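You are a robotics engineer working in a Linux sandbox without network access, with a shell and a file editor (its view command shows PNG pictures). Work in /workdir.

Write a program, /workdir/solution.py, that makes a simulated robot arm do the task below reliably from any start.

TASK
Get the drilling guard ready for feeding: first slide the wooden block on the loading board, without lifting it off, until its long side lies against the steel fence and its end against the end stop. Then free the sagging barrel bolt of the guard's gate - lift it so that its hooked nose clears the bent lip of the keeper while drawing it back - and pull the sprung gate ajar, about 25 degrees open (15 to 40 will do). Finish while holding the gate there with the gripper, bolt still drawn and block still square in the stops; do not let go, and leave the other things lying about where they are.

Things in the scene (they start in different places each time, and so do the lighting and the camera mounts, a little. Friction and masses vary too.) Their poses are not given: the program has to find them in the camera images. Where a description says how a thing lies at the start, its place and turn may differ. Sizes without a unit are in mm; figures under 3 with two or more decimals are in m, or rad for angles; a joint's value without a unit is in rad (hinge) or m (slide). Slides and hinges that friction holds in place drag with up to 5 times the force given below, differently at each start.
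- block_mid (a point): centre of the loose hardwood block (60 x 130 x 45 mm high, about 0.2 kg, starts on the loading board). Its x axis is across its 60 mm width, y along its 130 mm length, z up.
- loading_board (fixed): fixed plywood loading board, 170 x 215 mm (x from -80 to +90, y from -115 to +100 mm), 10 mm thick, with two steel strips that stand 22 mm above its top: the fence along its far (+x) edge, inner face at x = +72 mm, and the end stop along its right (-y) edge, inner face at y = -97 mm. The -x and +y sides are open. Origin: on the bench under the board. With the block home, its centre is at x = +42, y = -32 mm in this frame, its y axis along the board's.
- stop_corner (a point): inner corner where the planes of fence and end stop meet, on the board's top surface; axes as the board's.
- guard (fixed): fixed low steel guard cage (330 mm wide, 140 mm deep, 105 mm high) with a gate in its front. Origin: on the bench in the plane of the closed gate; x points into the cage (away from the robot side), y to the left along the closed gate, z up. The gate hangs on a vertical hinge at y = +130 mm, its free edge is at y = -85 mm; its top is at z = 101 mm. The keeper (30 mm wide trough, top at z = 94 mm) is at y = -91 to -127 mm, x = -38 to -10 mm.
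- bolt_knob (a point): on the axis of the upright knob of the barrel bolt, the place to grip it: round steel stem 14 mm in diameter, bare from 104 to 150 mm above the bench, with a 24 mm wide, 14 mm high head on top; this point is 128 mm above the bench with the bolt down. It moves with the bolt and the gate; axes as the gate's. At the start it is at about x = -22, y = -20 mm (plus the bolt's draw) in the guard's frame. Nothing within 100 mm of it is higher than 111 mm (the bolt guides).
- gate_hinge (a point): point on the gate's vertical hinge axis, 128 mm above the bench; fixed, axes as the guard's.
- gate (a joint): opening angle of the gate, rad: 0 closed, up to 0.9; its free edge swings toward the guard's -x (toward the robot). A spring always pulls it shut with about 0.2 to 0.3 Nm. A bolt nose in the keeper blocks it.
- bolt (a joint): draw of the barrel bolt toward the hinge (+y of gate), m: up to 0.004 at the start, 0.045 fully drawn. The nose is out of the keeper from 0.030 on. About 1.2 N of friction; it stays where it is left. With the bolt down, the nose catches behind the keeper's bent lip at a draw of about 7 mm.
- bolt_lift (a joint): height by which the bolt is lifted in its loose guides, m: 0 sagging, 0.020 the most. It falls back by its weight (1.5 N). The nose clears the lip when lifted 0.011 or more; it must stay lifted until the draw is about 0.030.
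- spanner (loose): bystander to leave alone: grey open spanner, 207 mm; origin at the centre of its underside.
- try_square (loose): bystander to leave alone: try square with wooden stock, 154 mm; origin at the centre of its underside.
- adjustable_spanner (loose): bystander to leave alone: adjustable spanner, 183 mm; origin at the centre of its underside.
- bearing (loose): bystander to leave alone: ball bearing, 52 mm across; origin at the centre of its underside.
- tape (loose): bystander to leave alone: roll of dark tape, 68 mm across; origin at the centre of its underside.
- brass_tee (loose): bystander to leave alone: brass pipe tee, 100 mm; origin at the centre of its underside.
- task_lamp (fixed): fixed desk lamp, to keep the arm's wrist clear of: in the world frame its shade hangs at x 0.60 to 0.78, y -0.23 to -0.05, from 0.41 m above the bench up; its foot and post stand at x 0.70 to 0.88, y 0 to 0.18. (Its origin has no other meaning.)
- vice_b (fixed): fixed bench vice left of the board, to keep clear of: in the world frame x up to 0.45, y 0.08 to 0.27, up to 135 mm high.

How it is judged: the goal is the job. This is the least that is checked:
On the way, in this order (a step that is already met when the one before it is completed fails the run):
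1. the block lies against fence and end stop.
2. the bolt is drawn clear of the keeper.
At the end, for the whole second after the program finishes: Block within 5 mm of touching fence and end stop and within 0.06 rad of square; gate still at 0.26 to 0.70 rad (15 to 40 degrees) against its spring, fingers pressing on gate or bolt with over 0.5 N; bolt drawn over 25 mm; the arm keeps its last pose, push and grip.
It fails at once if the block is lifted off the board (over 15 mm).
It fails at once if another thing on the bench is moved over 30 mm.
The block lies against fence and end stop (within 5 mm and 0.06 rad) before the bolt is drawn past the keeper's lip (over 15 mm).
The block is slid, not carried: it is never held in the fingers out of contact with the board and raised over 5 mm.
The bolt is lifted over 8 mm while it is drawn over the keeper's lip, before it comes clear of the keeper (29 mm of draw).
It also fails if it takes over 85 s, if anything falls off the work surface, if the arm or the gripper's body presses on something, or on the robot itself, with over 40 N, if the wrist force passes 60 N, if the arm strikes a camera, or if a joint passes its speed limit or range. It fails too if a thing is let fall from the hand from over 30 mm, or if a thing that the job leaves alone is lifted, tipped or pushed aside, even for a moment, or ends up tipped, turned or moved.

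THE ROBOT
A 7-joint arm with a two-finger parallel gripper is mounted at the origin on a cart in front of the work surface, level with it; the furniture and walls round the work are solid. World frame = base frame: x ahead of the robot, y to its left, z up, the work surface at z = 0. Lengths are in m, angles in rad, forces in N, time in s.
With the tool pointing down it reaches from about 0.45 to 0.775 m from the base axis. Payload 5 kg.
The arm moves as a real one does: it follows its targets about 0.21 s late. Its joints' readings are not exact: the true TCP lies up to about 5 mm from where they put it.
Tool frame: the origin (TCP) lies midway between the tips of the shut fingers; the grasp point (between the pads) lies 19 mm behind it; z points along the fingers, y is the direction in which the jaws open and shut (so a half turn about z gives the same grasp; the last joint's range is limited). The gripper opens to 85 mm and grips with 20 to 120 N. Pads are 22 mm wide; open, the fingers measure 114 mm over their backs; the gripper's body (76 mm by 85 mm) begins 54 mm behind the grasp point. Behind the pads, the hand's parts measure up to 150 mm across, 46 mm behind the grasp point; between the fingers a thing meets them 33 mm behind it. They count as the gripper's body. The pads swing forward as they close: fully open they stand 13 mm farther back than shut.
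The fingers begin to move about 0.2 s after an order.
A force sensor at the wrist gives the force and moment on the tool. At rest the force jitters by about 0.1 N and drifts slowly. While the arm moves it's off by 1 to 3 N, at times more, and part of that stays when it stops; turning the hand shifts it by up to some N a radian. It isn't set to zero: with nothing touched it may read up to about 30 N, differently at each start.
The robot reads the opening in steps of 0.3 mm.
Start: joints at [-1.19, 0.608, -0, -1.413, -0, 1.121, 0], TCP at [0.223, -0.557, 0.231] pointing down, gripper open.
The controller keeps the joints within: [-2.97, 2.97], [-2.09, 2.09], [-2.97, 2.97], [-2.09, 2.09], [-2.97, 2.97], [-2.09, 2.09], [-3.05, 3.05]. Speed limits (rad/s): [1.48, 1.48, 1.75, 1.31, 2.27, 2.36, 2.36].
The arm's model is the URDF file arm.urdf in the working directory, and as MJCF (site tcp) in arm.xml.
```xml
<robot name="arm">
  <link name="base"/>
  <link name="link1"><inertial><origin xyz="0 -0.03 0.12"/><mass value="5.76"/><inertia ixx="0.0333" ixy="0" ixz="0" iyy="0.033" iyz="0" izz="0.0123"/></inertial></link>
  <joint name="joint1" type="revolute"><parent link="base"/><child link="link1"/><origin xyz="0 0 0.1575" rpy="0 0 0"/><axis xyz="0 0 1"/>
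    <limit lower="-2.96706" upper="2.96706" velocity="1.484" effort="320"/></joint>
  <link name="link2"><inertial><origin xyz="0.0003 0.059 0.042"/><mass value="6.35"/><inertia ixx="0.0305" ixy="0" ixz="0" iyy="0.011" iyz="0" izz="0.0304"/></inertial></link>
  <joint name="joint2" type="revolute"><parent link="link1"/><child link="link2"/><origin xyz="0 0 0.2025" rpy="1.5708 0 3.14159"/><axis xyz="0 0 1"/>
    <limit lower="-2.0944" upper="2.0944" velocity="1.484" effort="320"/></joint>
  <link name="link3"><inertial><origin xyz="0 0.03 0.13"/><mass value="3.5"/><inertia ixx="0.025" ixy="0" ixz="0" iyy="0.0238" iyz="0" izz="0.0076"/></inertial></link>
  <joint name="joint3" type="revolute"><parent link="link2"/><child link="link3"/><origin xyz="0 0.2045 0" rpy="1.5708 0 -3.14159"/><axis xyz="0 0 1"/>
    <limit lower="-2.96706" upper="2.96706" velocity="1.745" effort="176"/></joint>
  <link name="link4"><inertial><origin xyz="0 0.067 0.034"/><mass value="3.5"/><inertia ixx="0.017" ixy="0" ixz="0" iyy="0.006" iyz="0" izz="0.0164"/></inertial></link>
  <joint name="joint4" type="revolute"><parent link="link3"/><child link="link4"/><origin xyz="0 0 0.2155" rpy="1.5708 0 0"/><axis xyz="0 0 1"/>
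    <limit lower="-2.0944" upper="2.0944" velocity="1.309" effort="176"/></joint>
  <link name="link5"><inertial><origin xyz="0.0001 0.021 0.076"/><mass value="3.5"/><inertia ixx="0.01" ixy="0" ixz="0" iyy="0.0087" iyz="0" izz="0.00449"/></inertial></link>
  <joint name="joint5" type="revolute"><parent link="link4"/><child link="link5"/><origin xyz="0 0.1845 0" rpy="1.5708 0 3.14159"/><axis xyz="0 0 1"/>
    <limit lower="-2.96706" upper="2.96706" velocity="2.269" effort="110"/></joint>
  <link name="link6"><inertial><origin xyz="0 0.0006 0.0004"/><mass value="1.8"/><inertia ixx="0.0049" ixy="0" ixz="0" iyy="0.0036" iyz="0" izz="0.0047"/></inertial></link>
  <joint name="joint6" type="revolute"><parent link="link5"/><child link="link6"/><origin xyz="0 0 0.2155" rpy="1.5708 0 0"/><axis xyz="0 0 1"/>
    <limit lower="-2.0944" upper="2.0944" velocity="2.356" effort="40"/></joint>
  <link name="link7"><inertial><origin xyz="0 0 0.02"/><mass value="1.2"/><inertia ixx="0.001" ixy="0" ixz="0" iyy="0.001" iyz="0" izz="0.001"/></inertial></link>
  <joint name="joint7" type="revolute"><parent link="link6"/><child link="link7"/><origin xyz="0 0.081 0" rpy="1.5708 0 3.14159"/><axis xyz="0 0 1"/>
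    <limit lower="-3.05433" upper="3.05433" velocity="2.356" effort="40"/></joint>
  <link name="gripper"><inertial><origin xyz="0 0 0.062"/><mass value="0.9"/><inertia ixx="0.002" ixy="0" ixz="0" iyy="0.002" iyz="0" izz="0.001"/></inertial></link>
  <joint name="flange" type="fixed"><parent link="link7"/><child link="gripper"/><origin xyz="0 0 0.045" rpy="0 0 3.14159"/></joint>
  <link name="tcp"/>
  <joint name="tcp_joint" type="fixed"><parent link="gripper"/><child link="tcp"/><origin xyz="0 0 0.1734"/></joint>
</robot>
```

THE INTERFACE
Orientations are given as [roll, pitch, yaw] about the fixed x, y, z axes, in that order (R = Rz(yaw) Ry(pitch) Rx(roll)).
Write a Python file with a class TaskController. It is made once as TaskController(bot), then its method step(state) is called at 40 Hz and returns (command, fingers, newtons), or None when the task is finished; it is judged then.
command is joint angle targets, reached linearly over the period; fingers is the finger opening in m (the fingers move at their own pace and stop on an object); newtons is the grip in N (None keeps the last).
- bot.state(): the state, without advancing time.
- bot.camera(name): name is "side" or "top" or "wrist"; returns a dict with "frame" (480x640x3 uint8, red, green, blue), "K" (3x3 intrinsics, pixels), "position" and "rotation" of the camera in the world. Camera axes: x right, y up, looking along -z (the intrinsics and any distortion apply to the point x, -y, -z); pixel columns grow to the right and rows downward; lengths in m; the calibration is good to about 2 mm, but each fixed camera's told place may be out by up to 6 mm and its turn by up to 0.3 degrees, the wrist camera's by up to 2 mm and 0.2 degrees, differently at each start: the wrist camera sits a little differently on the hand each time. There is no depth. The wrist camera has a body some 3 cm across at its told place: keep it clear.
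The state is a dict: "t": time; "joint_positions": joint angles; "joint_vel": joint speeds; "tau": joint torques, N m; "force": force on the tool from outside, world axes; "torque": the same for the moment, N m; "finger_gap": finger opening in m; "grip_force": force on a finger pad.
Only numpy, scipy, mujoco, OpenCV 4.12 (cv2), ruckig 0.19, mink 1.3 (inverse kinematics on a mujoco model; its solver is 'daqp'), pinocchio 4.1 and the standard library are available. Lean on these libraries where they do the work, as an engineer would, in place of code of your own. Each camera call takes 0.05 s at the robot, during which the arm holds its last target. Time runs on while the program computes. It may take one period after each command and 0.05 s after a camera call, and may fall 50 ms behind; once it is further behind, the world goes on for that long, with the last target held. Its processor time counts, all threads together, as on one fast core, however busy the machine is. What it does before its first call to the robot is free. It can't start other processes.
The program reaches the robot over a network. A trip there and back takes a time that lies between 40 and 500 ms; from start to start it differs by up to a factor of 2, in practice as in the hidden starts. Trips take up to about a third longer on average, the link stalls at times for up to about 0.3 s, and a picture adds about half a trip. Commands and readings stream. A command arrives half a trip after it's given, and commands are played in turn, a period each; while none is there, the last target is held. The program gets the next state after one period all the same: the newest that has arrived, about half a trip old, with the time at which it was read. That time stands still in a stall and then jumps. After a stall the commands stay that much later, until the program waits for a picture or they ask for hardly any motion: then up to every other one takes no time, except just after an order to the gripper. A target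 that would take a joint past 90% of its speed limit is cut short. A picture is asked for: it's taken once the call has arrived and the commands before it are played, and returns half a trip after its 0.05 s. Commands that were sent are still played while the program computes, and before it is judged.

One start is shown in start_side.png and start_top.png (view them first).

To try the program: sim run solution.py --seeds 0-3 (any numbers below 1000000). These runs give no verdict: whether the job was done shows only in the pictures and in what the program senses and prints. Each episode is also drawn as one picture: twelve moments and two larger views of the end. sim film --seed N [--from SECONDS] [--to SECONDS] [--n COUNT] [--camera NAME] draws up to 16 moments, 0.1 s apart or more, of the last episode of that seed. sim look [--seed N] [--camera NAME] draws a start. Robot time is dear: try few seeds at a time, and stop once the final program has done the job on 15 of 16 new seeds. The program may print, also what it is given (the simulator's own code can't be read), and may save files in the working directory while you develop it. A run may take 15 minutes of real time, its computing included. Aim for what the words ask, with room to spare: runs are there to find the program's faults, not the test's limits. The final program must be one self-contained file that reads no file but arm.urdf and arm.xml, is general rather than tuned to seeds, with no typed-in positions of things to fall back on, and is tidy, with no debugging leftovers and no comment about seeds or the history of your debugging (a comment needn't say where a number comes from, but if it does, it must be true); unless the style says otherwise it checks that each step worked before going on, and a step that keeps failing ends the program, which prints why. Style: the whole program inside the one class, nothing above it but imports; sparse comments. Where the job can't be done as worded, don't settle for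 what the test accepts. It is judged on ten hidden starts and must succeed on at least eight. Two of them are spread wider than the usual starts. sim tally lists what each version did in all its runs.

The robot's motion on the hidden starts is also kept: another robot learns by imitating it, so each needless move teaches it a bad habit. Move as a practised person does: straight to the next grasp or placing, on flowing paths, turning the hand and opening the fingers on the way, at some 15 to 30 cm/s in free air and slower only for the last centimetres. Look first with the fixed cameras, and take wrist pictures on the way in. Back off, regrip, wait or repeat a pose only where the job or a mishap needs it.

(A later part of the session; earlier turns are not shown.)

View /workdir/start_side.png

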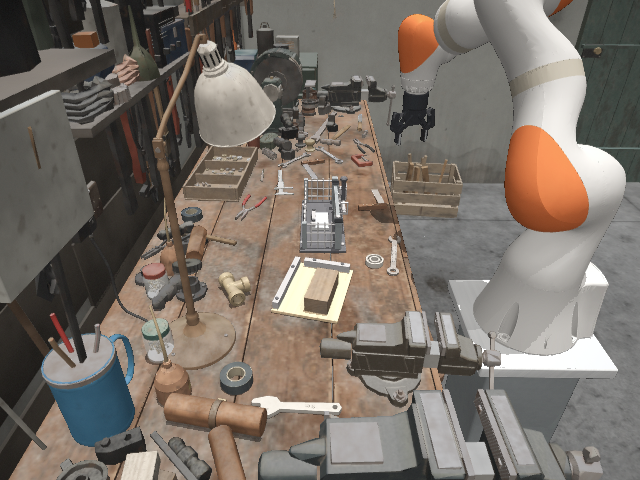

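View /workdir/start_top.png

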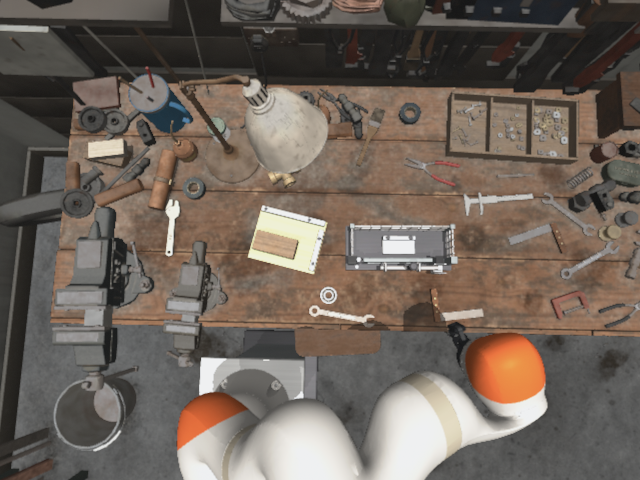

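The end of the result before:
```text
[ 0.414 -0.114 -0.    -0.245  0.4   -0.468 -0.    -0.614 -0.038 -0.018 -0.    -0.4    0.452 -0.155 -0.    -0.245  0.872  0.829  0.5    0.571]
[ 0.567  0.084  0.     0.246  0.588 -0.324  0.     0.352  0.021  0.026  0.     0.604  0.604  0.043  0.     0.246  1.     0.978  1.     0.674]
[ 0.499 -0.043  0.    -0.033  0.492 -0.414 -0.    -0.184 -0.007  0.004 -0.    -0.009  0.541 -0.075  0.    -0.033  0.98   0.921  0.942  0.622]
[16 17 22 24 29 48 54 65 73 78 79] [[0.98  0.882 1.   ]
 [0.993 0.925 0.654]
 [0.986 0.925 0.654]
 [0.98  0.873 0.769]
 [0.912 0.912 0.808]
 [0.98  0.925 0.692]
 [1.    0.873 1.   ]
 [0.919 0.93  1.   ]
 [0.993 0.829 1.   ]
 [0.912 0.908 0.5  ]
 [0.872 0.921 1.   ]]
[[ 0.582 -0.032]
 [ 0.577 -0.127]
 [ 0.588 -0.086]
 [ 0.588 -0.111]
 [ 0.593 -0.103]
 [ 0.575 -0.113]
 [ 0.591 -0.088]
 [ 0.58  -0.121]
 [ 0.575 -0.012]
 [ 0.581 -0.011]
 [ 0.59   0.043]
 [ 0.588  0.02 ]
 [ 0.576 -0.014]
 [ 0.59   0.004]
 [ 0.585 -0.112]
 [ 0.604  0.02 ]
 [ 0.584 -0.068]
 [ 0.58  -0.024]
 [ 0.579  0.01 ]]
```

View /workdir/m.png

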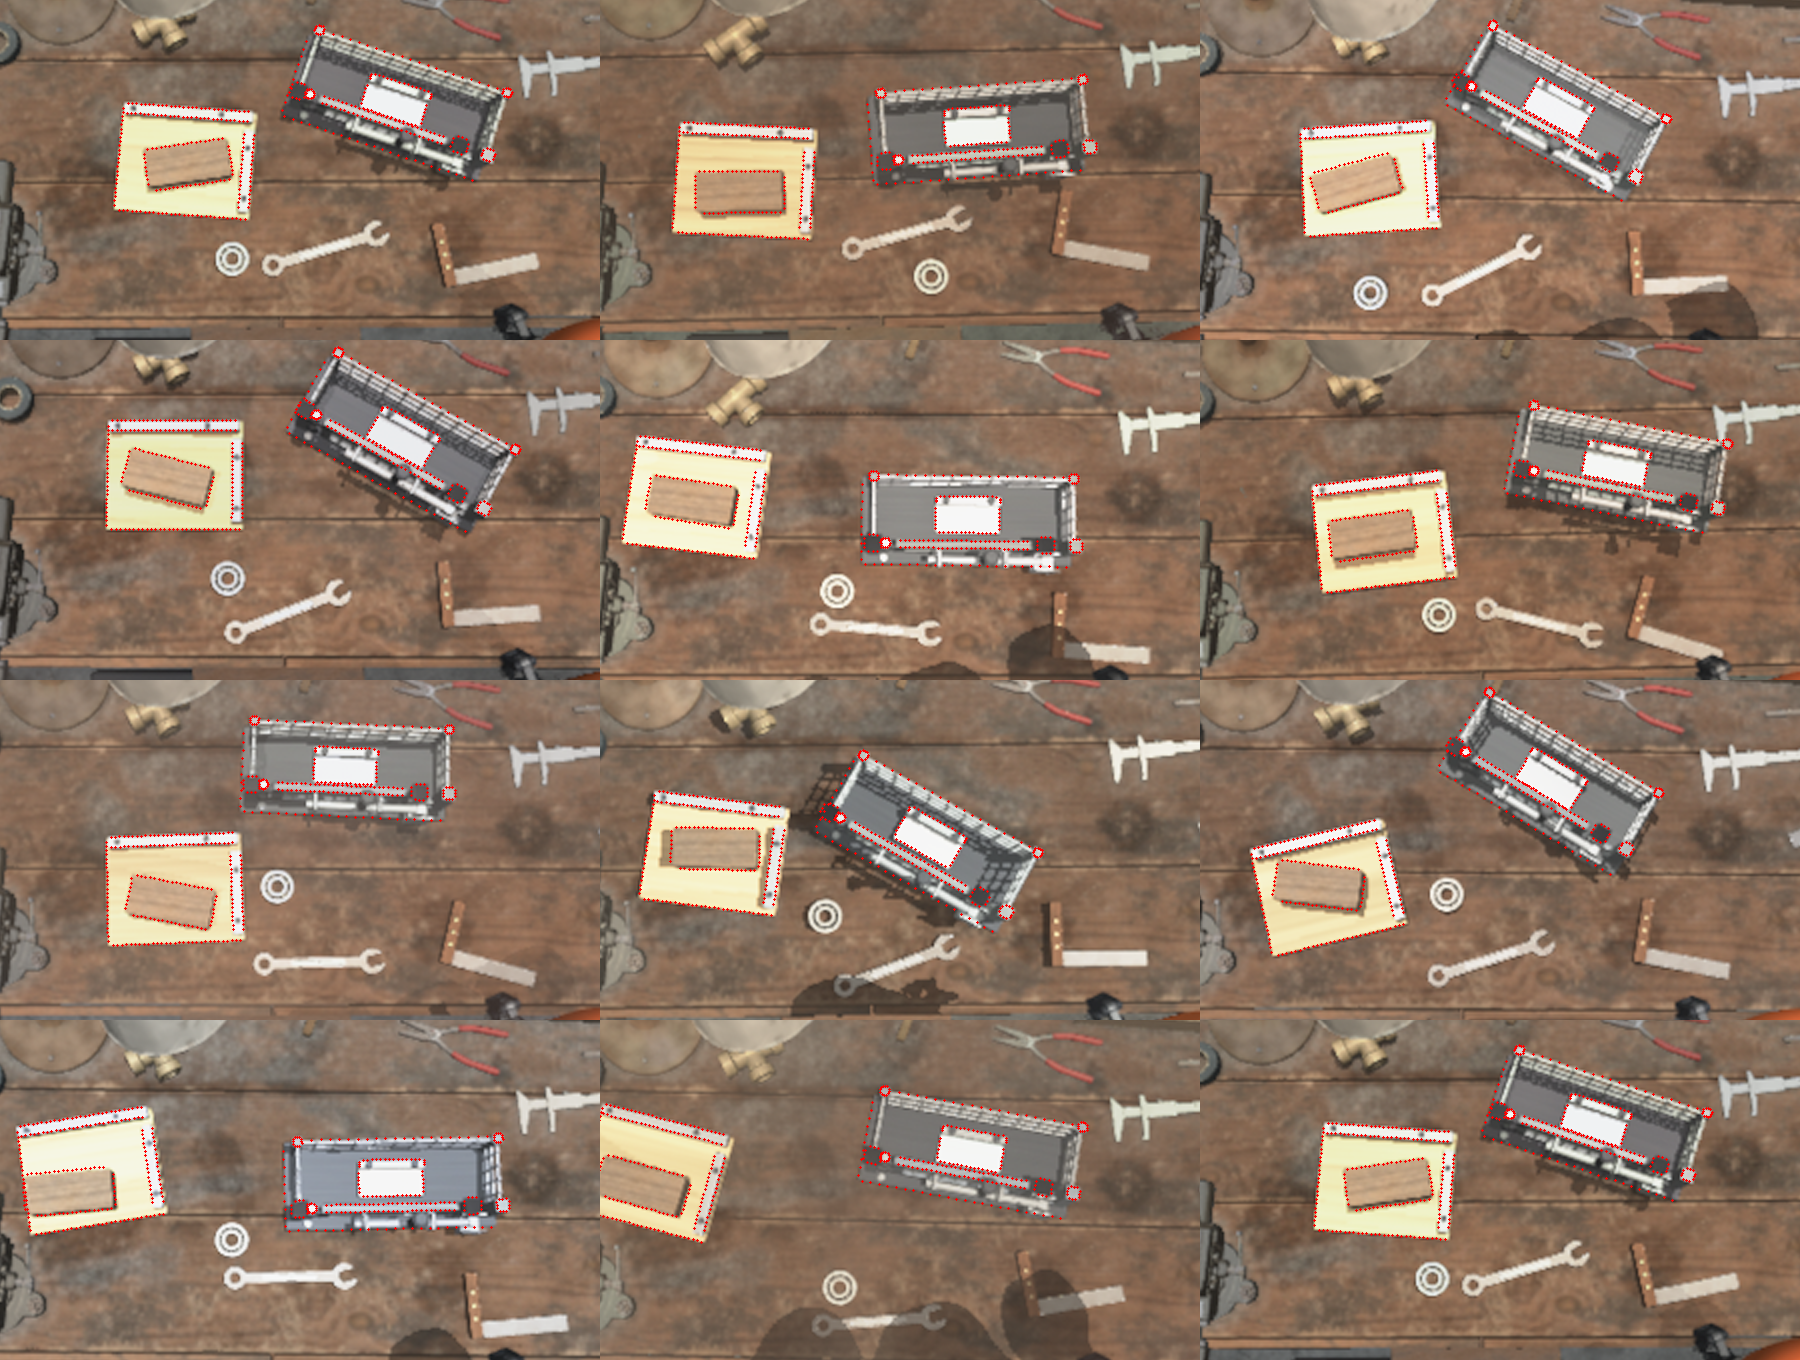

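```bash
cd /workdir; cat > dev/job.txt <<'E'
    # ---------------------------------------------------------------- the job

    def job(self):
        board, guard, block = self.survey()
        self.guard = guard
        yield from self.seat_block(board, block)
        yield from self.open_gate()
        print("Block in the stops, bolt drawn, gate held ajar.")

    def seat_block(self, board, block):
        for _ in range(3):
            grip = self.choose_grip(board, block)
            yield from self.travel(self.board_view(board, block, grip))
            board, block = self.locate_block(board, block)
            grasp = self.hand_on(block, grip)
            yield from self.follow([self.backed(grasp, 0.06), grasp], speed=0.22)
            if (yield from self.clamp(0.060)):
                yield from self.slide(board, grip)
            yield from self.release(self.OPEN)
            if self.seated(board):
                return
            block = self.block_in_hand(grip)
        raise self.Failure("the block will not stay in the stops")

    def slide(self, board, grip):
        home = self.place(board, self.HOME)
        near = self.hand_on(self.place(home, [-0.003, -0.0, 0, 0]) + self.turn([0, 0.003, 0, 0], board[3]), grip)
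        squared = (self.pose + near) / 2
        squared[3] = near[3]
        yield from self.follow([squared, near], speed=0.10)
        yield from self.hold(0.6)
        for _ in range(40):
            yield self.pose + self.turn([0.005 * self.DT, -0.005 * self.DT, 0, 0, 0, 0], board[3])
        yield from self.hold(0.8)

    def open_gate(self):
        knob = self.place(self.guard, self.KNOB)
        view = np.r_[self.place(knob, [0.0, 0.02, 0.215, 0]), 0, 0]
        yield from self.travel(view, self.KNOB_OPEN)
        knob = self.locate_knob()
        grasp = np.r_[knob + [0, 0, self.KNOB_GRIP_Z, 0], 0, 0]
        yield from self.follow([self.backed(grasp, 0.06), grasp], speed=0.18)
        if not (yield from self.clamp(0.024)):
            raise self.Failure("missed the knob")
        lifted = self.backed(grasp, self.LIFT)
        drawn = self.hand_on_gate(0.0)
        yield from self.follow([lifted], speed=0.06)
        yield from self.follow([drawn], speed=0.06)
        yield from self.trace(np.array([self.hand_on_gate(a) for a in np.linspace(0, self.AJAR, 30)]), 0.08)
        yield from self.hold(1.0)

    # ---------------------------------------------------------------- hand poses

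    def hand_on(self, block, grip):
        tilt, offset = grip
        # The pads' lowest corner stays above the fence.
        height = self.STRIP_TOP + 0.002 + 0.011 * abs(np.sin(tilt))
        return np.r_[self.place(block, [0, offset, height, -np.pi / 2]), tilt, 0]

    def block_in_hand(self, grip):
        local = self.hand_on(np.zeros(4), grip)[:4]
        return self.pose[:4] - self.turn(local, self.pose[3] - local[3])

    def hand_on_gate(self, angle):
        hinge = self.place(self.guard, self.HINGE) - [0, 0, 0, angle]
        knob = self.KNOB - self.HINGE + [0, self.DRAW, self.KNOB_GRIP_Z + self.LIFT, 0]
        return np.r_[self.place(hinge, knob), 0, 0]

    def backed(self, pose, distance):
        return pose - np.r_[self.attitude(pose).apply([0, 0, distance]), 0, 0, 0]

    def choose_grip(self, board, block):
        """Tilt and offset along the block that keep the arm clear of lamp and vice, and in reach."""
        def poses(grip):
            ends = [self.hand_on(b, grip) for b in (block, self.place(board, self.HOME))]
            return np.array(ends + [self.backed(p, 0.035) for p in ends])

        grips = itertools.product(np.radians([0, 10, -10, 20, -20, 30, -30]), (0, -0.015, 0.015, -0.03, 0.03))
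        return self.clearest(grips, poses)

    def board_view(self, board, block, grip):
        aim = self.place(board, [self.relative(board, block)[0] / 2, -0.005, 0.02, 0])

        def pose(lean):
            view = np.r_[aim[:3], (board[3] + block[3] - np.pi) / 2, grip[0] / 2, lean]
            view[:3] -= self.attitude(view).apply([-0.014, 0, 0.146])
            return view

        return pose(self.clearest(np.radians([0, 5, -5, 10, -10, 15, -15, 20]), lambda a: pose(a)[None]))

    # ---------------------------------------------------------------- clearance

    def clearance(self, poses):
        """Least room between the arm and the fixtures, the guard or the inner limit of its reach."""
        centres = poses[:, None, :3] + self.HAND[:, :3] @ self.attitude(poses).as_matrix().transpose(0, 2, 1)
        shoulder, upper, fore = np.array([0, 0, 0.36]), 0.42, 0.40
        wrist = centres[:, -1]
        span = np.linalg.norm(wrist - shoulder, axis=1, keepdims=True)
        along = (wrist - shoulder) / span
        up = [0, 0, 1] - along * along[:, 2:]
        run = (upper ** 2 - fore ** 2 + span ** 2) / (2 * span)
        rise = np.sqrt(np.maximum(upper ** 2 - run ** 2, 0))
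        elbow = shoulder + run * along + rise * up / np.linalg.norm(up, axis=1, keepdims=True)
        forearm = wrist[:, None] + np.array([0.15, 0.3, 0.5])[:, None] * (elbow - wrist)[:, None]
        centres = np.concatenate([centres, forearm], axis=1)
        radii = np.r_[self.HAND[:, 3], [0.07] * 3]
        room = span.min() - 0.412
        for points, boxes in ((centres, self.FIXTURES),
                              (self.turn(centres - self.guard[:3], -self.guard[3]), self.GUARD)):
            for low, high in boxes:
                gap = np.linalg.norm(points - np.clip(points, low, high), axis=-1) - radii
                room = min(room, gap.min())
        return room

    def clearest(self, options, poses):
        """The first option that leaves 15 mm of room, or else the one that leaves most."""
        tried = []
        for option in options:
            tried.append((self.clearance(poses(option)), option))
            if tried[-1][0] >= 0.015:
                break
        return max(tried, key=lambda entry: entry[0])[1]

    # ---------------------------------------------------------------- motion

    def curve(self, controls, count=120):
        return BPoly(np.array([self.pose, *controls])[:, None], [0, 1])(np.linspace(0, 1, count))

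    def travel(self, goal, fingers=None):
        """A free move, bowed as little as the obstacles allow; from low down it rises first."""
        low = self.pose[2] < 0.1
        leave = [self.backed(self.pose, 0.05), self.backed(self.pose, 0.09)] if low else []
        middle = (self.pose + goal) / 2
        middle[2] = max(self.pose[2], goal[2])
        bows = itertools.product((0, 0.06, -0.06, 0.12, -0.12, 0.18), (0, 0.06, 0.12), (0, 0.3, 0.6, 0.9))
        bows = sorted(bows, key=lambda b: abs(b[0]) + b[1] + 0.15 * b[2])
        routes = ([*leave, middle + [out, 0, up, 0, 0, lean], goal] for out, up, lean in bows)
        route = self.clearest(routes, lambda r: self.curve(r, 25)[2:-2])
        for pose in self.follow(route, speed=0.30):
            if fingers and pose[2] > 0.09:
                self.fingers = fingers
            yield pose

    def follow(self, controls, speed):
        return self.trace(self.curve(controls), speed)

    def trace(self, path, speed):
        """Run along a path of hand poses with a jerk-limited speed profile."""
        steps = np.diff(path, axis=0)
        lengths = np.maximum(np.linalg.norm(steps[:, :3], axis=1), 0.19 * np.linalg.norm(steps[:, 3:], axis=1))
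        way = np.r_[0, np.cumsum(lengths)]
        wish, profile = ruckig.InputParameter(1), ruckig.Trajectory(1)
        wish.target_position = [way[-1]]
        wish.max_velocity, wish.max_acceleration, wish.max_jerk = [speed], [0.7], [3.0]
        ruckig.Ruckig(1).calculate(wish, profile)
        for t in np.arange(self.DT, profile.duration + self.DT, self.DT):
            s = profile.at_time(min(t, profile.duration))[0][0]
            yield np.array([np.interp(s, way, column) for column in path.T])

    def hold(self, seconds):
        for _ in range(round(seconds / self.DT)):
            yield self.pose

    def clamp(self, width):
        """Close the fingers; True once they press on something of this width."""
        self.fingers = 0.0
        for _ in range(round(3 / self.DT)):
            yield self.pose
            if self.state["grip_force"] > 0.5 * self.newtons and self.state["finger_gap"] < width + 0.004:
                break
        return abs(self.state["finger_gap"] - width) < 0.004

    def release(self, opening):
        self.fingers = opening
        start = self.state["finger_gap"]
        for _ in range(round(3 / self.DT)):
            yield self.pose
            if self.state["finger_gap"] > min(start + 0.004, opening - 0.002):
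                return
        raise self.Failure("the fingers do not open")
E
python3 - <<'E'
s=open('solution.py').read()
s=s.replace("    # JOB\n",open('dev/job.txt').read())
s=s.replace("""    # Spheres""","""    GUARD = np.array([[[-0.04, -0.165, 0], [0.115, 0.165, 0.111]],      # cage, in its own frame
                      [[-0.034, -0.032, 0], [-0.01, -0.004, 0.164]]])   # knob
    # Spheres""")
s=s.replace("""        return poses
""","""        for name, (_, share) in zip(("board", "guard", "block"), poses):
            if share < 0.3:
                raise self.Failure(f"cannot find the {name}")
        return [pose for pose, _ in poses]

    def locate_block(self, board, block):
        pic = self.picture("wrist")
        on_board = self.relative(board, block)
        board = self.search(pic, self.board_edges, board, (0.022, 0.022, 0.05), 0.002, 1.5, stride=2)
        board, share = self.refine(pic, self.board_edges, board, np.array([0.01, 0.01, 0.003, 0.1]))
        block = self.search(pic, self.block_edges, self.place(board, on_board), (0.012, 0.012, 0.11), 0.0015, 1.2)
        block, block_share = self.refine(pic, self.block_edges, block, np.array([0.01, 0.01, 1e-5, 0.1]))
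        if min(share, block_share) < 0.3:
            raise self.Failure("cannot make out board and block from the wrist")
        return board, block

    def seated(self, board):
        pic = self.picture("wrist")
        return True

    def locate_knob(self):
        pic = self.picture("wrist")
        guard = self.search(pic, self.guard_edges, self.guard, (0.022, 0.022, 0.05), 0.002, 1.5, stride=2)
        self.guard, share = self.refine(pic, self.guard_edges, guard, np.array([0.01, 0.01, 0.003, 0.1]))
        return self.place(self.guard, self.KNOB + [0, 0.003, 0, 0])
""")
open('solution.py','w').write(s)
E
cat > dev/wrap.txt <<'E'

import pickle, time
_Base = TaskController
class TaskController(_Base):
    def __init__(s, bot):
        s.log=[];s.pics=[];s.fits=[];s.ev=[]
        class B:
            def state(_): return bot.state()
            def camera(_, n):
                c=bot.camera(n); s.pics.append((n,c,dict(s.state),s.pose.copy(),len(s.log))); return c
        super().__init__(B())
    def refine(s,pic,shape,pose,slack):
        r=super().refine(pic,shape,pose,slack)
        s.fits.append((len(s.pics)-1,shape.__name__,r[0],r[1])); return r
    def step(s, st):
        t0=time.process_time()
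        r=super().step(st)
        s.sensed.update(st['joint_positions'])
        s.log.append(np.r_[st['t'],s.pose,s.sensed.get_transform_frame_to_world('tcp','site').translation(),st['force'],st['finger_gap'],st['grip_force'],s.fingers,time.process_time()-t0,st['torque']])
        if r is None:
            s.bot.camera('wrist'); s.bot.camera('top')
            name='data/r_%d_%d.pkl'%(s.pics[0][1]['position'][0]*1e6%1e5,s.pics[0][1]['position'][2]*1e6%1e4)
            pickle.dump(dict(log=np.array(s.log),pics=s.pics,fits=s.fits),open(name,'wb')); print(name)
            for f in s.fits[3:]: print(f[0],f[1],np.round(f[2],4),round(f[3],2))
        return r
E
cat > dev/off.py <<'E'
# offline kinematic check of the planned paths for all surveyed starts
from u import *
import sys,time;sys.path.insert(0,'.')
from solution import TaskController as T
A=np.load('data/poses.npy');lim=np.array([1.48,1.48,1.75,1.31,2.27,2.36,2.36])
q0=np.array([-1.19,0.608,0,-1.413,0,1.121,0])
class Bot:
    def state(s):return dict(t=0,joint_positions=q0,force=np.zeros(3),finger_gap=.085,grip_force=0)
class S(T):
    def survey(s):return s.a[:4],s.a[4:8],s.place(s.a[:4],s.a[8:12])
    def locate_block(s,a,b):return a,b
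    def seated(s,*a):return True
    def locate_knob(s):return s.place(s.guard,s.KNOB)
    def clamp(s,w):
        yield s.pose
        return True
    def release(s,w):yield s.pose
    def choose_grip(s,*a):
        s.g=super().choose_grip(*a);return s.g
np.set_printoptions(precision=3,suppress=True,linewidth=200)
import io,contextlib
for i,a in enumerate(A):
    t=S(Bot());t.a=a;Q=[q0];P=[];E=[];st=Bot().state();C=[]
    with contextlib.redirect_stdout(io.StringIO()):
      while True:
        t0=time.process_time();r=t.step(st);C.append(time.process_time()-t0)
        if r is None:break
        Q.append(r[0]);P.append(t.pose);E.append(np.linalg.norm(t.arm.get_transform_frame_to_world('tcp','site').translation()-t.pose[:3]))
    Q=np.array(Q);P=np.array(P);v=np.abs(np.diff(Q,axis=0)*40/lim).max(0)
    k=np.argmin([t.clearance(p[None]) for p in P[:-100]])
    print(i,a[:2],np.array(t.g),'clr %.3f@%d'%(t.clearance(P[:-100]),k),'v %.2f j%d'%(v.max(),v.argmax()+1),'q4 %.2f q6 %.2f q7 %.2f'%tuple(abs(Q).max(0)[[3,5,6]]),'err %.4f lean %.2f T %.1f cpu %.3f'%(max(E),abs(P[:,5]).max(),len(P)/40,max(C)))
E
python3 dev/off.py
```

```text
0 [ 0.514 -0.114] [0.524 0.015] clr -0.003@458 v 4.23 j7 q4 2.06 q6 1.12 q7 2.44 err 0.0000 lean 0.38 T 14.1 cpu 0.017
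1 [ 0.456 -0.028] [0. 0.] clr -0.003@459 v 0.83 j7 q4 1.96 q6 1.12 q7 1.26 err 0.0000 lean 0.13 T 14.1 cpu 0.002
2 [ 0.439 -0.036] [0. 0.] clr -0.003@456 v 0.65 j7 q4 2.01 q6 1.12 q7 1.95 err 0.0000 lean 0.00 T 14.0 cpu 0.002
3 [ 0.508 -0.042] [0.349 0.   ] clr -0.003@463 v 1.45 j7 q4 1.98 q6 1.12 q7 2.26 err 0.0000 lean 0.25 T 14.2 cpu 0.005
4 [0.548 0.008] [0.175 0.015] clr -0.005@320 v 1.70 j7 q4 2.01 q6 1.25 q7 2.32 err 0.0000 lean 0.38 T 14.6 cpu 0.018
5 [ 0.47  -0.019] [0. 0.] clr -0.003@476 v 0.92 j7 q4 1.95 q6 1.12 q7 1.58 err 0.0000 lean 0.25 T 14.5 cpu 0.002
6 [ 0.537 -0.092] [0.524 0.   ] clr -0.003@458 v 10.63 j7 q4 2.06 q6 1.12 q7 2.32 err 0.0007 lean 0.38 T 14.1 cpu 0.018
7 [ 0.464 -0.054] [0. 0.] clr -0.003@459 v 0.68 j7 q4 1.97 q6 1.12 q7 1.54 err 0.0000 lean 0.00 T 14.1 cpu 0.002
8 [ 0.486 -0.02 ] [0.175 0.   ] clr -0.003@450 v 1.19 j7 q4 1.95 q6 1.12 q7 1.84 err 0.0000 lean 0.25 T 13.9 cpu 0.003
9 [ 0.48  -0.085] [ 0.349 -0.03 ] clr -0.003@453 v 1.51 j7 q4 2.05 q6 1.20 q7 1.94 err 0.0000 lean 0.13 T 13.9 cpu 0.009
10 [ 0.553 -0.047] [0.349 0.   ] clr -0.011@317 v 3.29 j7 q4 2.07 q6 1.17 q7 2.15 err 0.0000 lean 0.38 T 14.3 cpu 0.017
11 [0.52  0.005] [-0.524  0.   ] clr -0.003@471 v 0.79 j4 q4 1.96 q6 1.26 q7 1.41 err 0.0000 lean 0.38 T 14.4 cpu 0.008
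12 [ 0.491 -0.038] [0.349 0.   ] clr -0.003@458 v 1.63 j7 q4 1.98 q6 1.13 q7 2.23 err 0.0000 lean 0.25 T 14.1 cpu 0.005
13 [0.517 0.023] [-0.524  0.   ] clr -0.003@472 v 0.85 j4 q4 1.97 q6 1.19 q7 1.36 err 0.0000 lean 0.38 T 14.4 cpu 0.017
14 [ 0.494 -0.006] [0.175 0.   ] clr -0.003@469 v 0.86 j7 q4 1.95 q6 1.12 q7 1.70 err 0.0000 lean 0.13 T 14.3 cpu 0.003
15 [ 0.475 -0.011] [0. 0.] clr -0.003@468 v 0.91 j7 q4 1.96 q6 1.12 q7 2.11 err 0.0000 lean 0.25 T 14.2 cpu 0.002
16 [ 0.498 -0.1  ] [0.524 0.   ] clr -0.003@447 v 2.23 j7 q4 1.95 q6 1.21 q7 2.33 err 0.0000 lean 0.25 T 13.8 cpu 0.007
17 [ 0.465 -0.044] [0. 0.] clr -0.003@455 v 0.85 j7 q4 1.97 q6 1.13 q7 1.50 err 0.0000 lean 0.13 T 14.0 cpu 0.002
18 [ 0.554 -0.071] [-0.524  0.03 ] clr -0.003@455 v 0.60 j7 q4 1.80 q6 1.12 q7 1.10 err 0.0000 lean 0.38 T 14.0 cpu 0.017
19 [0.531 0.019] [ 0.349 -0.03 ] clr -0.003@477 v 1.73 j7 q4 2.03 q6 1.12 q7 2.30 err 0.0000 lean 0.25 T 14.6 cpu 0.006
20 [ 0.527 -0.08 ] [0.349 0.03 ] clr -0.003@454 v 1.77 j7 q4 2.05 q6 1.15 q7 2.05 err 0.0000 lean 0.25 T 14.0 cpu 0.017
21 [ 0.501 -0.001] [-0.349  0.   ] clr -0.003@469 v 0.81 j4 q4 1.93 q6 1.23 q7 1.52 err 0.0000 lean 0.38 T 14.3 cpu 0.006
22 [ 0.493 -0.079] [0.349 0.   ] clr -0.003@445 v 1.50 j7 q4 1.95 q6 1.17 q7 2.02 err 0.0000 lean 0.25 T 13.8 cpu 0.005
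23 [ 0.558 -0.063] [-0.524  0.   ] clr -0.003@462 v 0.60 j4 q4 1.78 q6 1.12 q7 1.15 err 0.0000 lean 0.38 T 14.2 cpu 0.017
24 [ 0.533 -0.081] [0.349 0.03 ] clr -0.003@459 v 2.40 j7 q4 2.07 q6 1.20 q7 2.24 err 0.0000 lean 0.38 T 14.1 cpu 0.017
25 [ 0.488 -0.043] [0.349 0.   ] clr -0.003@457 v 1.34 j7 q4 1.99 q6 1.12 q7 2.16 err 0.0000 lean 0.13 T 14.1 cpu 0.005
26 [ 0.516 -0.029] [0.175 0.03 ] clr -0.003@473 v 1.36 j7 q4 2.03 q6 1.16 q7 2.11 err 0.0000 lean 0.38 T 14.4 cpu 0.017
27 [ 0.52  -0.036] [0.349 0.   ] clr -0.003@472 v 2.41 j7 q4 2.05 q6 1.25 q7 2.16 err 0.0000 lean 0.38 T 14.4 cpu 0.017
28 [ 0.557 -0.048] [-0.524  0.015] clr -0.003@466 v 0.59 j4 q4 1.74 q6 1.12 q7 1.06 err 0.0000 lean 0.38 T 14.3 cpu 0.017
29 [0.529 0.037] [ 0.175 -0.015] clr -0.003@475 v 1.63 j7 q4 2.06 q6 1.12 q7 2.06 err 0.0000 lean 0.38 T 14.5 cpu 0.017
30 [ 0.536 -0.091] [0.524 0.   ] clr -0.003@463 v 2.07 j7 q4 2.02 q6 1.12 q7 2.34 err 0.0000 lean 0.13 T 14.2 cpu 0.007
31 [0.533 0.02 ] [0.175 0.   ] clr -0.003@502 v 1.46 j7 q4 2.06 q6 1.12 q7 1.86 err 0.0000 lean 0.38 T 15.2 cpu 0.017
32 [ 0.428 -0.092] [0. 0.] clr -0.003@445 v 0.84 j7 q4 2.02 q6 1.15 q7 1.41 err 0.0000 lean 0.00 T 13.8 cpu 0.002
33 [ 0.499 -0.09 ] [0.524 0.   ] clr -0.003@457 v 1.53 j7 q4 1.96 q6 1.12 q7 2.43 err 0.0000 lean 0.13 T 14.1 cpu 0.007
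34 [ 0.495 -0.025] [ 0.349 -0.015] clr -0.003@470 v 1.25 j7 q4 1.99 q6 1.18 q7 2.23 err 0.0000 lean 0.13 T 14.4 cpu 0.005
35 [ 0.496 -0.032] [0.175 0.015] clr -0.003@473 v 1.03 j7 q4 1.96 q6 1.13 q7 1.70 err 0.0000 lean 0.25 T 14.4 cpu 0.003
36 [ 0.44  -0.082] [0. 0.] clr -0.003@454 v 0.66 j7 q4 2.00 q6 1.12 q7 1.84 err 0.0000 lean 0.00 T 14.0 cpu 0.002
37 [0.536 0.017] [0.175 0.   ] clr -0.003@487 v 1.32 j7 q4 2.06 q6 1.12 q7 1.94 err 0.0000 lean 0.38 T 14.8 cpu 0.017
38 [ 0.488 -0.054] [0.175 0.03 ] clr -0.003@471 v 1.40 j7 q4 2.04 q6 1.12 q7 2.16 err 0.0000 lean 0.38 T 14.4 cpu 0.005
39 [0.513 0.009] [ 0.349 -0.03 ] clr -0.003@467 v 1.83 j7 q4 1.96 q6 1.14 q7 2.22 err 0.0000 lean 0.25 T 14.3 cpu 0.005
40 [0.556 0.084] [0. 0.] clr -0.003@488 v 0.87 j7 q4 2.08 q6 1.12 q7 2.04 err 0.0000 lean 0.38 T 14.8 cpu 0.017
41 [0.541 0.045] [0.   0.03] clr -0.003@486 v 0.91 j7 q4 2.06 q6 1.12 q7 1.50 err 0.0000 lean 0.38 T 14.8 cpu 0.018
42 [ 0.474 -0.082] [0.175 0.03 ] clr -0.003@463 v 1.07 j7 q4 2.03 q6 1.22 q7 1.72 err 0.0000 lean 0.13 T 14.2 cpu 0.004
43 [ 0.422 -0.103] [0. 0.] clr -0.003@439 v 0.66 j7 q4 2.02 q6 1.25 q7 1.28 err 0.0000 lean 0.00 T 13.6 cpu 0.002
44 [ 0.456 -0.086] [0. 0.] clr -0.003@448 v 0.65 j7 q4 2.01 q6 1.14 q7 1.39 err 0.0000 lean 0.13 T 13.8 cpu 0.002
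45 [0.53  0.011] [0.175 0.   ] clr -0.003@480 v 1.35 j7 q4 2.04 q6 1.24 q7 1.75 err 0.0000 lean 0.38 T 14.6 cpu 0.017
46 [0.546 0.033] [0.175 0.   ] clr -0.003@468 v 1.14 j7 q4 2.03 q6 1.12 q7 1.81 err 0.0000 lean 0.25 T 14.3 cpu 0.005
47 [ 0.55  -0.073] [-0.524  0.03 ] clr -0.004@122 v 0.84 j4 q4 1.78 q6 1.23 q7 0.93 err 0.0000 lean 0.38 T 13.8 cpu 0.017
48 [ 0.474 -0.101] [0.175 0.03 ] clr -0.003@454 v 1.05 j7 q4 1.95 q6 1.23 q7 1.75 err 0.0000 lean 0.25 T 14.0 cpu 0.004
49 [ 0.493 -0.099] [0.349 0.015] clr -0.003@453 v 1.85 j7 q4 1.97 q6 1.23 q7 2.16 err 0.0000 lean 0.25 T 13.9 cpu 0.005
50 [ 0.516 -0.033] [0.175 0.03 ] clr -0.003@469 v 0.88 j7 q4 2.03 q6 1.12 q7 1.67 err 0.0000 lean 0.25 T 14.3 cpu 0.005
51 [0.567 0.058] [0.    0.015] clr -0.016@317 v 0.91 j7 q4 2.05 q6 1.12 q7 1.78 err 0.0000 lean 0.38 T 14.7 cpu 0.017
52 [ 0.488 -0.032] [-0.175  0.   ] clr -0.003@460 v 0.68 j7 q4 1.97 q6 1.12 q7 1.54 err 0.0000 lean 0.25 T 14.1 cpu 0.004
53 [ 0.471 -0.082] [0.175 0.   ] clr -0.003@452 v 0.93 j7 q4 2.02 q6 1.19 q7 1.55 err 0.0000 lean 0.13 T 13.9 cpu 0.003
54 [ 0.432 -0.096] [ 0.    -0.015] clr -0.003@441 v 0.86 j7 q4 2.04 q6 1.21 q7 1.48 err 0.0000 lean 0.13 T 13.7 cpu 0.002
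55 [0.511 0.01 ] [ 0.349 -0.03 ] clr -0.003@487 v 1.08 j7 q4 1.98 q6 1.12 q7 2.36 err 0.0000 lean 0.13 T 14.8 cpu 0.006
56 [ 0.482 -0.074] [0.175 0.03 ] clr -0.003@464 v 1.52 j7 q4 2.04 q6 1.12 q7 1.97 err 0.0000 lean 0.38 T 14.2 cpu 0.004
57 [ 0.452 -0.04 ] [0. 0.] clr -0.003@458 v 0.72 j7 q4 2.03 q6 1.19 q7 1.51 err 0.0000 lean 0.13 T 14.1 cpu 0.002
58 [ 0.504 -0.045] [0.349 0.   ] clr -0.003@460 v 1.63 j7 q4 2.05 q6 1.19 q7 2.33 err 0.0000 lean 0.25 T 14.1 cpu 0.017
59 [ 0.493 -0.011] [0.175 0.015] clr -0.003@460 v 1.44 j7 q4 1.99 q6 1.16 q7 2.05 err 0.0000 lean 0.38 T 14.1 cpu 0.004
60 [ 0.437 -0.055] [0. 0.] clr -0.003@454 v 0.54 j7 q4 1.99 q6 1.12 q7 1.17 err 0.0000 lean 0.00 T 14.0 cpu 0.002
61 [ 0.491 -0.091] [0.349 0.   ] clr -0.003@457 v 1.23 j7 q4 1.98 q6 1.12 q7 1.99 err 0.0000 lean 0.13 T 14.1 cpu 0.005
62 [ 0.414 -0.073] [0.   0.03] clr -0.003@455 v 0.81 j4 q4 2.05 q6 1.23 q7 1.89 err 0.0000 lean 0.13 T 14.0 cpu 0.003
63 [ 0.453 -0.067] [0. 0.] clr -0.003@442 v 0.74 j7 q4 1.99 q6 1.12 q7 1.51 err 0.0000 lean 0.00 T 13.7 cpu 0.002
64 [ 0.439 -0.079] [0.175 0.03 ] clr -0.003@460 v 0.97 j7 q4 2.05 q6 1.20 q7 2.08 err 0.0000 lean 0.00 T 14.1 cpu 0.003
65 [ 0.492 -0.004] [0.175 0.   ] clr -0.003@449 v 1.13 j7 q4 2.04 q6 1.12 q7 1.96 err 0.0000 lean 0.25 T 13.8 cpu 0.017
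66 [ 0.54  -0.039] [0.349 0.   ] clr -0.003@468 v 2.37 j7 q4 2.04 q6 1.24 q7 2.11 err 0.0000 lean 0.38 T 14.3 cpu 0.015
67 [ 0.498 -0.038] [0.349 0.   ] clr -0.003@457 v 1.33 j7 q4 1.94 q6 1.12 q7 2.24 err 0.0000 lean 0.13 T 14.1 cpu 0.005
68 [ 0.5   -0.044] [0.349 0.   ] clr -0.003@457 v 1.07 j7 q4 1.94 q6 1.12 q7 2.11 err 0.0000 lean 0.13 T 14.1 cpu 0.005
69 [0.518 0.014] [0.175 0.   ] clr -0.003@473 v 1.07 j7 q4 2.00 q6 1.12 q7 1.83 err 0.0000 lean 0.25 T 14.4 cpu 0.003
70 [0.519 0.02 ] [0.175 0.   ] clr -0.003@472 v 1.02 j7 q4 1.92 q6 1.15 q7 1.96 err 0.0000 lean 0.25 T 14.4 cpu 0.003
71 [ 0.499 -0.073] [0.349 0.   ] clr -0.003@453 v 2.96 j7 q4 2.02 q6 1.20 q7 2.19 err 0.0000 lean 0.38 T 13.9 cpu 0.005
72 [ 0.526 -0.057] [0.349 0.03 ] clr -0.003@466 v 1.38 j7 q4 2.05 q6 1.12 q7 2.27 err 0.0000 lean 0.13 T 14.3 cpu 0.017
73 [ 0.438 -0.042] [0. 0.] clr -0.003@456 v 0.72 j4 q4 1.99 q6 1.19 q7 1.60 err 0.0000 lean 0.13 T 14.0 cpu 0.002
74 [ 0.474 -0.048] [0.175 0.   ] clr -0.003@473 v 1.31 j7 q4 2.04 q6 1.23 q7 1.90 err 0.0000 lean 0.25 T 14.4 cpu 0.003
75 [ 0.494 -0.084] [0.349 0.   ] clr -0.003@457 v 2.02 j7 q4 1.95 q6 1.23 q7 1.98 err 0.0000 lean 0.25 T 14.1 cpu 0.005
76 [ 0.52  -0.047] [0.349 0.   ] clr -0.003@469 v 1.53 j7 q4 1.99 q6 1.12 q7 2.13 err 0.0000 lean 0.25 T 14.3 cpu 0.005
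77 [0.54  0.011] [0.175 0.015] clr -0.003@475 v 1.35 j7 q4 2.05 q6 1.12 q7 2.19 err 0.0000 lean 0.38 T 14.5 cpu 0.017
78 [0.532 0.035] [ 0.175 -0.03 ] clr -0.003@494 v 1.52 j7 q4 2.05 q6 1.14 q7 1.88 err 0.0000 lean 0.38 T 14.9 cpu 0.018
79 [0.534 0.083] [-0.524 -0.03 ] clr -0.003@479 v 0.62 j4 q4 1.90 q6 1.17 q7 1.46 err 0.0000 lean 0.38 T 14.6 cpu 0.009
```

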